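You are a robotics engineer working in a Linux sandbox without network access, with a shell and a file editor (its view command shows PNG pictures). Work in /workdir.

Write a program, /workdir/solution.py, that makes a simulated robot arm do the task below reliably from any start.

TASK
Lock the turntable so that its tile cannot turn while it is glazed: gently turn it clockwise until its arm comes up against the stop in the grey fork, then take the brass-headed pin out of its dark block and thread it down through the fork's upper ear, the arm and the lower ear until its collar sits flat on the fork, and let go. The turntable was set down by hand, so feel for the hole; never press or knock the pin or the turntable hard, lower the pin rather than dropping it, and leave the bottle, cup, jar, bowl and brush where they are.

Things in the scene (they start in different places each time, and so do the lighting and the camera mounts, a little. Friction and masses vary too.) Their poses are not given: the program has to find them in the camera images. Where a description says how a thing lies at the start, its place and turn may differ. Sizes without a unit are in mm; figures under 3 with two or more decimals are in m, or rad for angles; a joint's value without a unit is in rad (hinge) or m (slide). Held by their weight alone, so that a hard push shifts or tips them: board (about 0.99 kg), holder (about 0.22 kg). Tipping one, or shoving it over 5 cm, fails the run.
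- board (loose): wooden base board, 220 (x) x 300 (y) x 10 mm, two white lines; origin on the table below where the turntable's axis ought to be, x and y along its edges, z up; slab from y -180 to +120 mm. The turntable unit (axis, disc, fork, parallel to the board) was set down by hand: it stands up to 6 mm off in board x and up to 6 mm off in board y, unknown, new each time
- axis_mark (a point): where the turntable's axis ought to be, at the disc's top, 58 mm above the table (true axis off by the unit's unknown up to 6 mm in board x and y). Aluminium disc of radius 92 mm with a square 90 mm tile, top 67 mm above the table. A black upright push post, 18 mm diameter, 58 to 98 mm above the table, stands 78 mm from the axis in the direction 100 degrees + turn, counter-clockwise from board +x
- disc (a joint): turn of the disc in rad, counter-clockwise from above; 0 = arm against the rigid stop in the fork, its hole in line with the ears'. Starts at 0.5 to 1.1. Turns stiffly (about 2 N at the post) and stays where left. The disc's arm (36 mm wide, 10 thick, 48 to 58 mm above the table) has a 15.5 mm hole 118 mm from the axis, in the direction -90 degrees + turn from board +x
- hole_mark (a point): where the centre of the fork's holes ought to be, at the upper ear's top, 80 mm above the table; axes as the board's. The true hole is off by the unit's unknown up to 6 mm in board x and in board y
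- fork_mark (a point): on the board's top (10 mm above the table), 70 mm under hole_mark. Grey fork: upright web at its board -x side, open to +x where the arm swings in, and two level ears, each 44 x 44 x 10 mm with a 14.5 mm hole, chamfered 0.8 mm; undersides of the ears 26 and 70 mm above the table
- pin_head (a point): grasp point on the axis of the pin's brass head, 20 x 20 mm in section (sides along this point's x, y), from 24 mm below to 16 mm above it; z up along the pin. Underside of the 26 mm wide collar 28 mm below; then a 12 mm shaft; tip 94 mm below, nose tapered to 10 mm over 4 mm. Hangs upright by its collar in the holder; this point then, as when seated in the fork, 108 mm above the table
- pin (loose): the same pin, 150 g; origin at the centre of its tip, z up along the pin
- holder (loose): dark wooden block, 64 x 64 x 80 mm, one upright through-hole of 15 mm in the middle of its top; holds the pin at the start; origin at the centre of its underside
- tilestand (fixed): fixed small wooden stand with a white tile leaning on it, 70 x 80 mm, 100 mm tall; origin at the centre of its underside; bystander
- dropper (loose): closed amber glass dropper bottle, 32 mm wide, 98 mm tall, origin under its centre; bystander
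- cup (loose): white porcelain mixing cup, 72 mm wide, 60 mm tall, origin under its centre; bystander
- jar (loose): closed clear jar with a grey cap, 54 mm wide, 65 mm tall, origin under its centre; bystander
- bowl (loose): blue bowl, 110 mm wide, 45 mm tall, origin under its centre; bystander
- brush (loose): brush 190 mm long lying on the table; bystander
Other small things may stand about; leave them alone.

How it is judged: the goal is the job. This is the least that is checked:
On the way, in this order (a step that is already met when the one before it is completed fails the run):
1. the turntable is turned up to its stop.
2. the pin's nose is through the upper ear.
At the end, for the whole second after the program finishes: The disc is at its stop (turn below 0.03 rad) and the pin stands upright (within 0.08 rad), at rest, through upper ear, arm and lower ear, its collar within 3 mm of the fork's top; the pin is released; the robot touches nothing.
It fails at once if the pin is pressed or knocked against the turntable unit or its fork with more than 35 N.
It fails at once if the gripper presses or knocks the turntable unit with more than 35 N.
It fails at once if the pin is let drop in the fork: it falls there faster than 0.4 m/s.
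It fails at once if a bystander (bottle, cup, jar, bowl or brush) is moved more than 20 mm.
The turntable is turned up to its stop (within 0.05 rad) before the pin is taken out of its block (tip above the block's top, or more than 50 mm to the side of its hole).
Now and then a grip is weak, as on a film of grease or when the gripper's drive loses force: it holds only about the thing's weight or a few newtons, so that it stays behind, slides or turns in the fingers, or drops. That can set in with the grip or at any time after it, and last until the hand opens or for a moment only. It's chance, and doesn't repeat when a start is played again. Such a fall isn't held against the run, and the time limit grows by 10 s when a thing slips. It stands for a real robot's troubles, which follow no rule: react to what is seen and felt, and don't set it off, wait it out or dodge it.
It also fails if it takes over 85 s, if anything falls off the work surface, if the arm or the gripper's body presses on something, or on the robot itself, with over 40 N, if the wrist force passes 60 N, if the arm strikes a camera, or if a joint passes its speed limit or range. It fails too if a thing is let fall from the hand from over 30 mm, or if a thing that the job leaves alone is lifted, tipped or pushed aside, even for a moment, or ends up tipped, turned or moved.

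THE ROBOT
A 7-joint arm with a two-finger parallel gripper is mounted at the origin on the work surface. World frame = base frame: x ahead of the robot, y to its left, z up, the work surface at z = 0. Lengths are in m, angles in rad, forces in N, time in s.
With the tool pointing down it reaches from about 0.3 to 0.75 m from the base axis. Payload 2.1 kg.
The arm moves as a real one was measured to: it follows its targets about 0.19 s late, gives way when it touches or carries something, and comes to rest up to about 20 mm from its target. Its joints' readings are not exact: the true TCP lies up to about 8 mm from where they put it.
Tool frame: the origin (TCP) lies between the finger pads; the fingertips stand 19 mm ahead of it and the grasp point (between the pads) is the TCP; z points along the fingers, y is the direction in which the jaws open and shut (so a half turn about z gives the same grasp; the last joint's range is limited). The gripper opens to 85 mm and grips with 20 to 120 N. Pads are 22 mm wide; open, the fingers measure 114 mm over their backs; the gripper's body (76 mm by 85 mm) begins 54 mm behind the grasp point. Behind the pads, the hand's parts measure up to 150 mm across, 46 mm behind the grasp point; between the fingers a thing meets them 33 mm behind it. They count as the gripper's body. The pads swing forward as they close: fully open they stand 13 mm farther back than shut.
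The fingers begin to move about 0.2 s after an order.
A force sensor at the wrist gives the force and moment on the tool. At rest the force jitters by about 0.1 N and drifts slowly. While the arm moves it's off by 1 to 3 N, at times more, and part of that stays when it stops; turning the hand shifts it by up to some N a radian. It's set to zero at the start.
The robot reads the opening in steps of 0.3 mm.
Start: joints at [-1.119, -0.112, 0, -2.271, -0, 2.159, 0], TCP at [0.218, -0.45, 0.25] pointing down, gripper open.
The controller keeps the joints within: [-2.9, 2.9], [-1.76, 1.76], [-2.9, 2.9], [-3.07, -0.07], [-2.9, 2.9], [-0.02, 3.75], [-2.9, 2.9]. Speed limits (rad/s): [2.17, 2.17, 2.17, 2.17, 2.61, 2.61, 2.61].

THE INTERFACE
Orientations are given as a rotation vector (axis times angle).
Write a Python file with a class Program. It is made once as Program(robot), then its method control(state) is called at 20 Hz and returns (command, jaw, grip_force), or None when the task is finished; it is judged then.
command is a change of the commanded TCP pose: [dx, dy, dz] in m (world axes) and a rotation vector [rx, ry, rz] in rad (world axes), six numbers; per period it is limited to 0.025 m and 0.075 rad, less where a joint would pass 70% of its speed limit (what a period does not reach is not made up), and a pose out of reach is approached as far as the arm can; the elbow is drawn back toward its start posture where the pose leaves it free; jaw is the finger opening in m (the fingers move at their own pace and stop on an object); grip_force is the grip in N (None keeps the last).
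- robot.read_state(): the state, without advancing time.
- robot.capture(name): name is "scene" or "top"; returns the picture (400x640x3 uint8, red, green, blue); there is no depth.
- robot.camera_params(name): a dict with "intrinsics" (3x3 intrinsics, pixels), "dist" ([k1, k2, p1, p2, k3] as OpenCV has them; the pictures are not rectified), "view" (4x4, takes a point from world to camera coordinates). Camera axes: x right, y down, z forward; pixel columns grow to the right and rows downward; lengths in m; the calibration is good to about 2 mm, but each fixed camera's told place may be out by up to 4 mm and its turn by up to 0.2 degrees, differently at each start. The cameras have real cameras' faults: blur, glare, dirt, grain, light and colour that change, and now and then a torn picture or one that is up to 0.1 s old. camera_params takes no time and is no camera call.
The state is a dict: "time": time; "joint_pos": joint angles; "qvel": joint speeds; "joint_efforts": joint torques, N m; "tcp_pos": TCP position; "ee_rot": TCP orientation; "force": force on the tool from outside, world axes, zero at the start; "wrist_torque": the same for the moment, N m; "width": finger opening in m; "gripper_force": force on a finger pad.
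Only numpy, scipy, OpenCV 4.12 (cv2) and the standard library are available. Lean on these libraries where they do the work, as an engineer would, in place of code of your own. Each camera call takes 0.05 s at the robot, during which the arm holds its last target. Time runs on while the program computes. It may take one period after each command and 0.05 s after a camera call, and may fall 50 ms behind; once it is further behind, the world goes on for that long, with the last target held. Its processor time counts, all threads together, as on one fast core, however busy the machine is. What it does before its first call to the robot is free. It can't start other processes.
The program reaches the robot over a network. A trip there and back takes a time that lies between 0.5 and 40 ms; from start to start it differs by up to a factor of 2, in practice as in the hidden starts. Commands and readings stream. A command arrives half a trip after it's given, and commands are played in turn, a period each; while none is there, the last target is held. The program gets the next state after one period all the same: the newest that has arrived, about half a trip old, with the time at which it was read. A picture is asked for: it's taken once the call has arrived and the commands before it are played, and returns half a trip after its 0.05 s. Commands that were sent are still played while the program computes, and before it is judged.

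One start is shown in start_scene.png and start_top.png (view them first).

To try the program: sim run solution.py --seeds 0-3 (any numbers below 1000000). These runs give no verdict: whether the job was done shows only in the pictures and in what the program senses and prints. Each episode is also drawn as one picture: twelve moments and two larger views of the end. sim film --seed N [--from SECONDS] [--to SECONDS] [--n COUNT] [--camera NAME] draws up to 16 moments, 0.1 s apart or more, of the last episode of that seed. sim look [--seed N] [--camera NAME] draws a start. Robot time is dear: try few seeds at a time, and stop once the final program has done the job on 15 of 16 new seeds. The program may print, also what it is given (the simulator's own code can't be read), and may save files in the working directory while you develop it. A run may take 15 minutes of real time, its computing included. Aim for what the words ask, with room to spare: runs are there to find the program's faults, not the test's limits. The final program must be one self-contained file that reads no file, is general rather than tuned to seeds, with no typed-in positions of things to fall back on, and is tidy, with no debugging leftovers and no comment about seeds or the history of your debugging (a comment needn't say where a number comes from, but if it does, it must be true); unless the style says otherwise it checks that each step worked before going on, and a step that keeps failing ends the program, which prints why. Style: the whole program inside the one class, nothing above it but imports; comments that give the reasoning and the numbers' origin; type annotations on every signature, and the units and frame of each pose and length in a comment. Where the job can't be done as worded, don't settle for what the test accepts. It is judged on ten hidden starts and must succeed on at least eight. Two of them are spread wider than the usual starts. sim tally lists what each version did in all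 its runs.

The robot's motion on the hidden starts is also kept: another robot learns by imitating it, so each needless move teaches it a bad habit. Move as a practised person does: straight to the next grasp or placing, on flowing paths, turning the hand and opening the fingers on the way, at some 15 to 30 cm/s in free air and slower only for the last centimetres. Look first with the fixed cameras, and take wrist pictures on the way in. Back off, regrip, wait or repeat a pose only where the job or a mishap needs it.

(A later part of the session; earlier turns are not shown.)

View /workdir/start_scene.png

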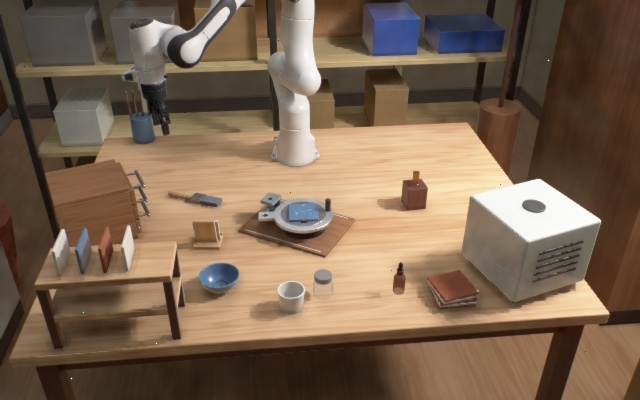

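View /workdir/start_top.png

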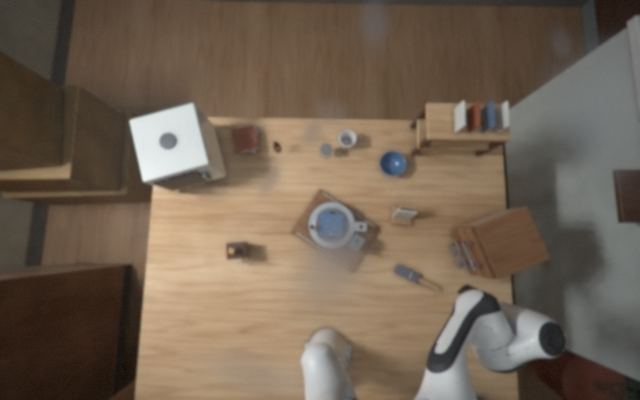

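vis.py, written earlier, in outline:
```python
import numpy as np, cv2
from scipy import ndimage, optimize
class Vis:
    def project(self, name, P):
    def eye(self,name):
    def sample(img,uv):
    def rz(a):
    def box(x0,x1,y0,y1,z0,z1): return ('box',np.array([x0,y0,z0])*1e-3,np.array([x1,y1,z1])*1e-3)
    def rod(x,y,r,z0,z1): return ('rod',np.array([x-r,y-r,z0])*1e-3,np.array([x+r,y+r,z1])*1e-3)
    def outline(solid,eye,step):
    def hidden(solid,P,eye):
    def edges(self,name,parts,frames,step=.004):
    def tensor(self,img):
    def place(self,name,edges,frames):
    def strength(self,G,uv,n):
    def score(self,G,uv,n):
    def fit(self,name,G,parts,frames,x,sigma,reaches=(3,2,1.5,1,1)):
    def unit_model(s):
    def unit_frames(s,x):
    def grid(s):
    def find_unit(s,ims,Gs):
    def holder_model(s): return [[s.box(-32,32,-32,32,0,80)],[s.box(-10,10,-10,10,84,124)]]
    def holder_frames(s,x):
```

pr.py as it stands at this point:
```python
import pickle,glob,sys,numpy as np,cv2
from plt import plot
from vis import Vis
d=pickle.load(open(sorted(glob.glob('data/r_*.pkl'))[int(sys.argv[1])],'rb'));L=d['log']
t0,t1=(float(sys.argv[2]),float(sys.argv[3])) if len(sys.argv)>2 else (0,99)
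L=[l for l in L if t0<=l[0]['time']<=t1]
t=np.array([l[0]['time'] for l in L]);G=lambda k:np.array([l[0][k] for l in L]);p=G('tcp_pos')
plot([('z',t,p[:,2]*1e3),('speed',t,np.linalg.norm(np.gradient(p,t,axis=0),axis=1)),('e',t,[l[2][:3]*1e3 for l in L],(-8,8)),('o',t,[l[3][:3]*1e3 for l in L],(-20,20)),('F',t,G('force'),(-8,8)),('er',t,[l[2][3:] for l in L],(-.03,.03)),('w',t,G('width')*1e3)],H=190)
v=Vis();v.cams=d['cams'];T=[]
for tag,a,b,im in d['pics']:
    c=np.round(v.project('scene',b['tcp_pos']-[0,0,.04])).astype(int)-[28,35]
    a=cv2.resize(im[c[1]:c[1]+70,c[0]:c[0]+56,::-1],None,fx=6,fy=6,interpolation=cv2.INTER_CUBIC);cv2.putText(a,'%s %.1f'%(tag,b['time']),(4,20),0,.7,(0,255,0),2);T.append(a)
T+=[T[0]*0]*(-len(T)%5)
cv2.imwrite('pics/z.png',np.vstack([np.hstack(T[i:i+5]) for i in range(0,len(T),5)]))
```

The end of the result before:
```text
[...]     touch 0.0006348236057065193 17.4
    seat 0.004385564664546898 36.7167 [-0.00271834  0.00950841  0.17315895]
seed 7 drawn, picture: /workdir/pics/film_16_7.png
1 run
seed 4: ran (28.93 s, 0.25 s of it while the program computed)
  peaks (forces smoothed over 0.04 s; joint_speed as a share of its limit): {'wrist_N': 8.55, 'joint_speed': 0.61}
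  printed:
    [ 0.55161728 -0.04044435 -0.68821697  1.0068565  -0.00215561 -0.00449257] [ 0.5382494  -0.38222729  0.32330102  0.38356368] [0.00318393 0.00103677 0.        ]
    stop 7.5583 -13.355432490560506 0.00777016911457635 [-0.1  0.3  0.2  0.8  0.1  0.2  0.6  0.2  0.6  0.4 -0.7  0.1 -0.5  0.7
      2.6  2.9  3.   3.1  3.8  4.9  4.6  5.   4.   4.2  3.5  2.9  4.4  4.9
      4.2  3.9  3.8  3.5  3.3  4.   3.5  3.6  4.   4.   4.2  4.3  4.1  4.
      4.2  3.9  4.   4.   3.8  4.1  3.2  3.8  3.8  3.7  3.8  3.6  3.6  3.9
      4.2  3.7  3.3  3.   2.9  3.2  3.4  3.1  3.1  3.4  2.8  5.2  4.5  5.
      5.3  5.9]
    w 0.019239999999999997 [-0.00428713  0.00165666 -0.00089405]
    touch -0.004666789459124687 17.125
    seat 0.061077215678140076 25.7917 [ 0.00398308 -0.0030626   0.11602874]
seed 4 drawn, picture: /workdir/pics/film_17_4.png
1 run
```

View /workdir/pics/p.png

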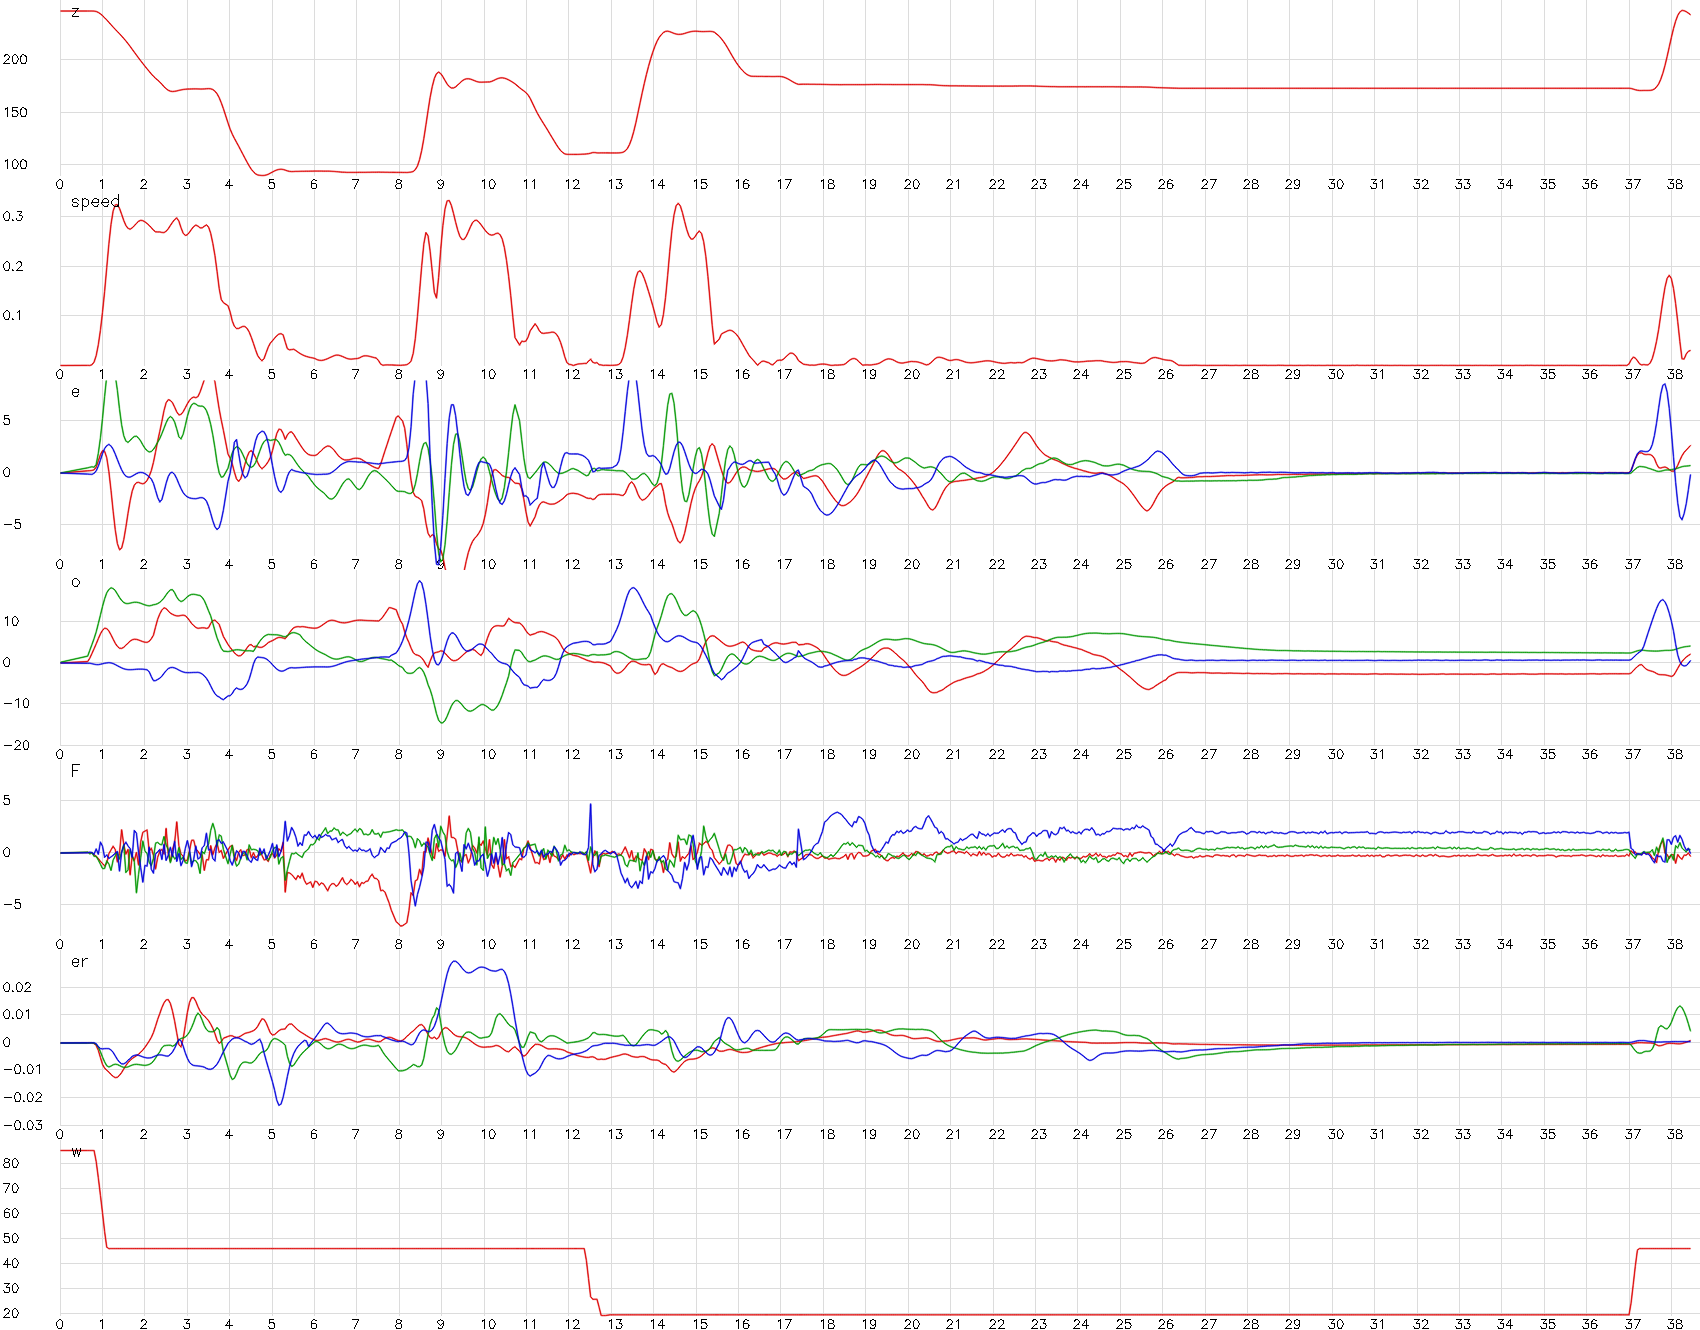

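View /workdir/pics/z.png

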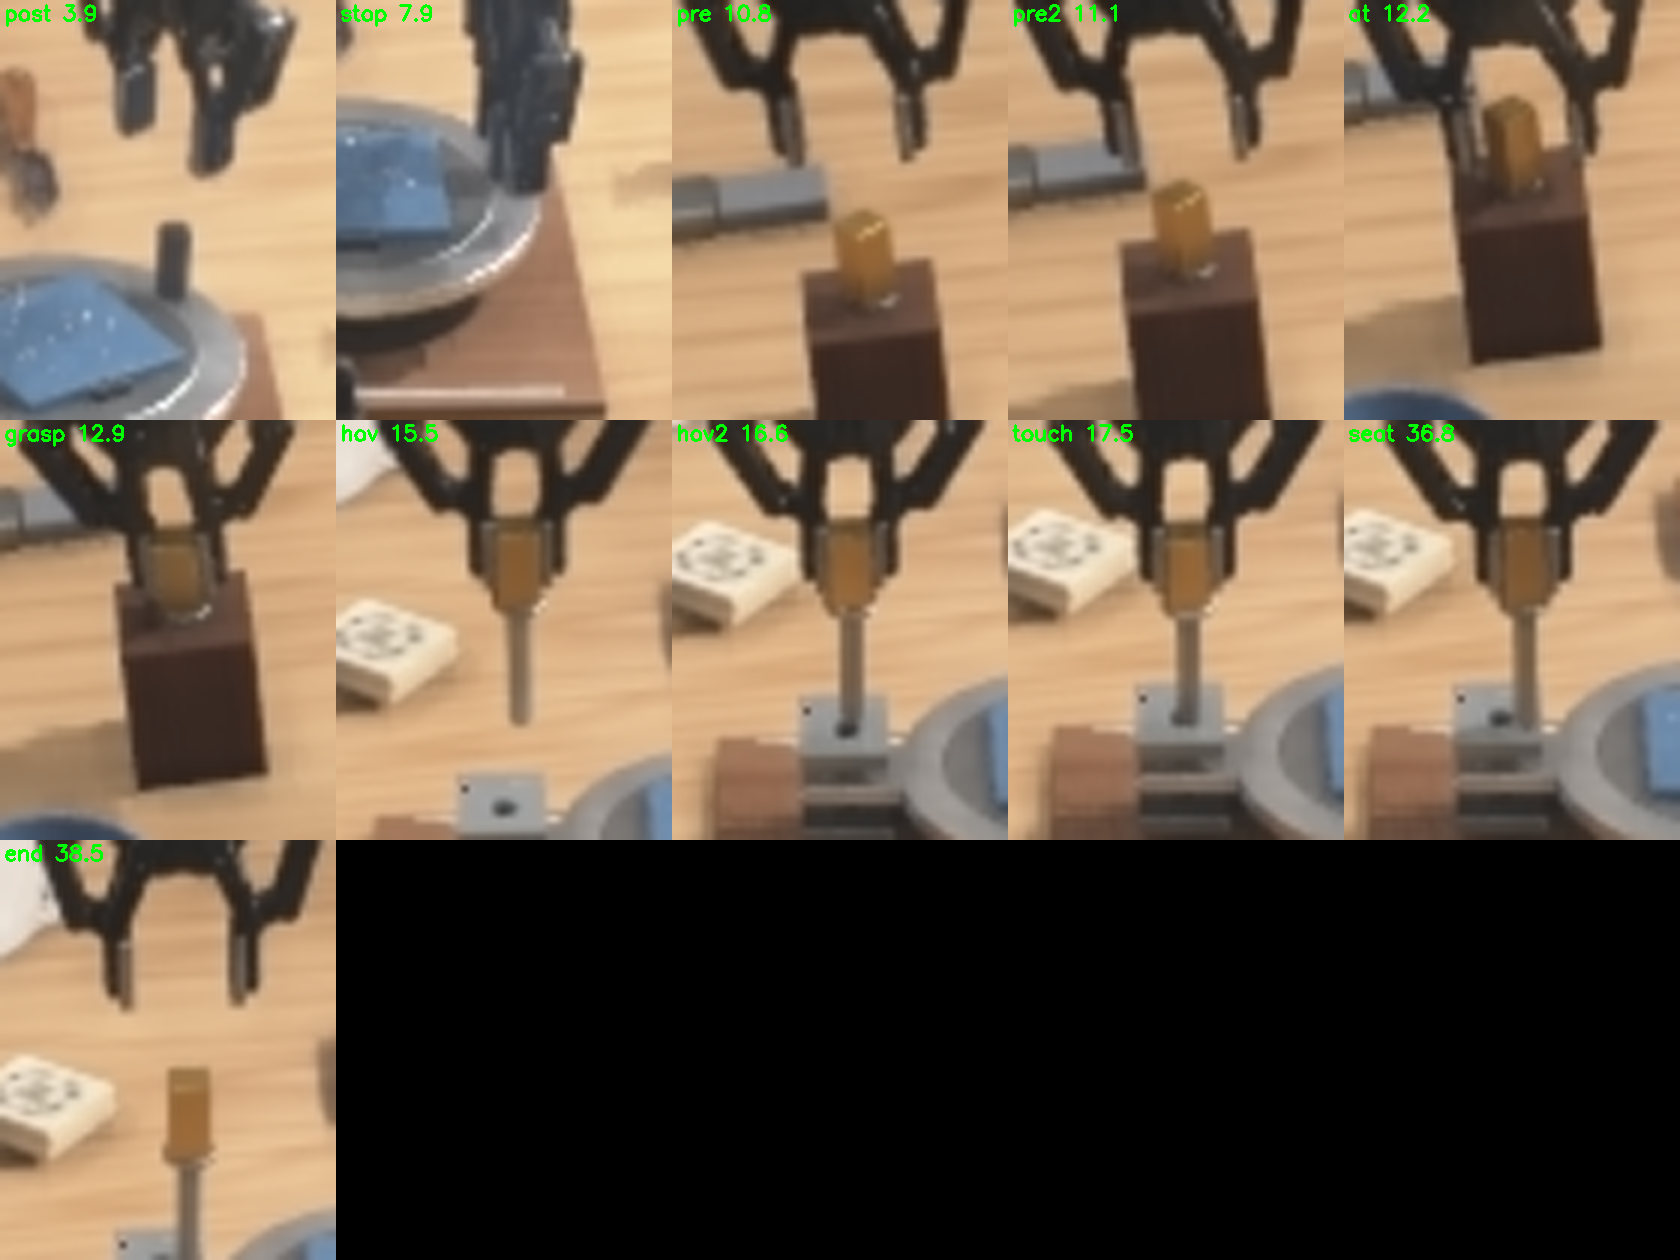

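```bash
cd /workdir; python3 pr.py -1; cp pics/z.png pics/z1.png; cat >> vis.py <<'E'
    def mask(s,parts,frame,corner,shape,k=4):
        Rm,o=frame; M=np.zeros((shape[0]*k,shape[1]*k),np.uint8); t=np.arange(16)*np.pi/8
        for kind,lo,hi in parts:
            xy=np.array([[-1,-1],[-1,1],[1,1],[1,-1.]]) if kind=='box' else np.c_[np.cos(t),np.sin(t)]
            xy=(lo+hi)[:2]/2+xy*(hi-lo)[:2]/2; P=np.vstack([np.c_[xy,np.full(len(xy),z)] for z in (lo[2],hi[2])])
            uv=((s.project('scene',P@Rm.T+o)-corner+.5)*k-.5)
            cv2.fillConvexPoly(M,cv2.convexHull(np.round(uv*16).astype(np.int32)),255,8,4)
        return M
E
cat > t6.py <<'E'
import pickle,glob,numpy as np,cv2,sys
from vis import Vis
from scipy.spatial.transform import Rotation as R
np.set_printoptions(precision=1,suppress=True,linewidth=200)
rows=[]
for f in sorted(glob.glob('data/r_*.pkl'))[-2:]:
  d=pickle.load(open(f,'rb'));v=Vis();v.cams=d['cams'];n='scene';T=[]
  for tag,s0,s,a in d['pics']:
    im=a.astype(np.float32);G=v.tensor(im);w=s['width']*500;tip=19-13*(w/42.5)**2.3
    parts=[[v.box(-11,11,w,w+6.5,tip-36,tip),v.box(-11,11,-w-6.5,-w,tip-36,tip),v.box(-7.5,7.5,w+6.5,w+14,tip-36,tip-6),v.box(-7.5,7.5,-w-14,-w-6.5,tip-36,tip-6)]];Rm=R.from_rotvec(s['ee_rot']).as_matrix()
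    if tag in('hov','hov2','touch','seat'): parts[0]+=[v.rod(0,0,6,32,98),v.rod(0,0,13,28,32)]
    fr=lambda x:[(Rm,s['tcp_pos']+[0,x[0],x[1]])]
    x=np.zeros(2);print(tag,s['tcp_pos']*1e3,(s['tcp_pos']-s0['tcp_pos'])*1e3,s['force'],s['wrist_torque']*100)
    uv,_=v.place(n,v.edges(n,parts,fr(x),.002),fr(x));c=np.round(v.project(n,s['tcp_pos'])).astype(int)-[16,12]
    a=cv2.resize((255*(im[c[1]:c[1]+46,c[0]:c[0]+32,::-1]/255)**.7).astype('uint8'),None,fx=10,fy=10,interpolation=cv2.INTER_CUBIC);b=a.copy()
    for p in (uv-c+.5)*10-.5: cv2.circle(b,tuple(np.round(p).astype(int)),1,(0,255,0),-1)
    if tag not in('pre2',):T.append(b)
  rows+=[np.hstack(T[:5]),np.hstack(T[5:10])]
cv2.imwrite('pics/z.png',np.vstack(rows))
E
python3 t6.py
```

View /workdir/pics/p.png

View /workdir/pics/z.png

```text
post [516.8 251.1 146.5] [ 1.9  1.  -7.2] [-0.9 -0.   1.1] [13.9 -8.4  0.4]
stop [580.5 258.9  92.9] [ 0.1 -0.  -0. ] [-6.3  2.4  1.1] [ 64.5 157.6  -6.4]
pre [ 552.4 -232.6  175.4] [-0.1 -1.1 -1.9] [-0.5 -1.3  0.4] [-21.3   0.6   1. ]
pre2 [ 556.3 -226.3  158.1] [-0.3 -0.3 -5.4] [-0.5  0.6 -1. ] [-6.5 -1.1  0.6]
at [ 553.5 -226.9  110.1] [ 0.   0.1 -0. ] [-0.2  0.  -0.1] [-7.1 -0.9 -2. ]
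grasp [ 553.5 -226.8  111.5] [ 0.  0. -0.] [-0.1 -0.3  0.2] [-28.1  -0.9  -0.1]
hov [548.9  72.6 224.8] [ 0.8  0.6 -1.7] [-0.5  1.6 -1.2] [ 9.5 -0.  -0. ]
hov2 [550.3  67.7 184.4] [-0.1  0.6 -0. ] [-0.1  0.4 -1.2] [-3.7 -2.7 -0.4]
touch [551.1  67.7 176.9] [ 0.4 -0.1  0.1] [-0.5 -0.1 -0. ] [ 2.4  8.7 -0.2]
seat [548.   77.  173.1] [-0.  0. -0.] [-0.2  0.4  2. ] [ 4.1  1.2 -0.7]
end [544.8  76.2 240.4] [-0.2 -0.  -1.4] [ 0.2 -0.  -0.5] [-3.2 -3.1 -0.2]
post [515.5  33.6 148.3] [ 2.   1.2 -7.2] [1.2 0.9 0.1] [ 19.2 -12.7   0.6]
stop [610.9  15.5  92.9] [ 0.1 -0.  -0. ] [-3.3  6.   0.3] [151.   76.6  -7.9]
pre [ 542.3 -387.9  175.5] [ 0.2 -1.  -2.1] [ 0.5 -1.4  0.1] [-24.9  -1.6   1. ]
pre2 [ 546.4 -384.   158.1] [ 0.2 -0.1 -5.1] [-0.  -0.3  0.3] [-12.4  -2.1   1.4]
at [ 543.9 -382.6  110. ] [-0.1 -0.1 -0. ] [ 0.4 -0.  -0.1] [-12.   -2.7   0.2]
grasp [ 543.9 -383.3  111.1] [ 0.  0. -0.] [ 0.3 -0.3  0.1] [-19.6   1.4   0.2]
hov [ 486.4 -130.6  223.4] [-1.8  1.6 -1.6] [ 0.1  0.6 -0.9] [4.1 0.2 0.8]
hov2 [ 486.1 -134.5  183.2] [0.1 0.4 0. ] [ 0.5 -0.6 -1.7] [-8.6 -4.8  0.6]
touch [ 486.7 -134.8  181.8] [0.1 0.  0. ] [-0.5 -0.1  2.5] [-12.8  24.3   0.6]
seat [ 490.7 -137.7  116.1] [ 0.1 -0.2  0.1] [-3.  -0.5  3.9] [-21.3  96.3   3.3]
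end [ 488.6 -136.7  181.9] [-0.4  0.1 -1.6] [ 0.1 -0.7 -0.2] [-8.4 -3.4 -0.1]
```

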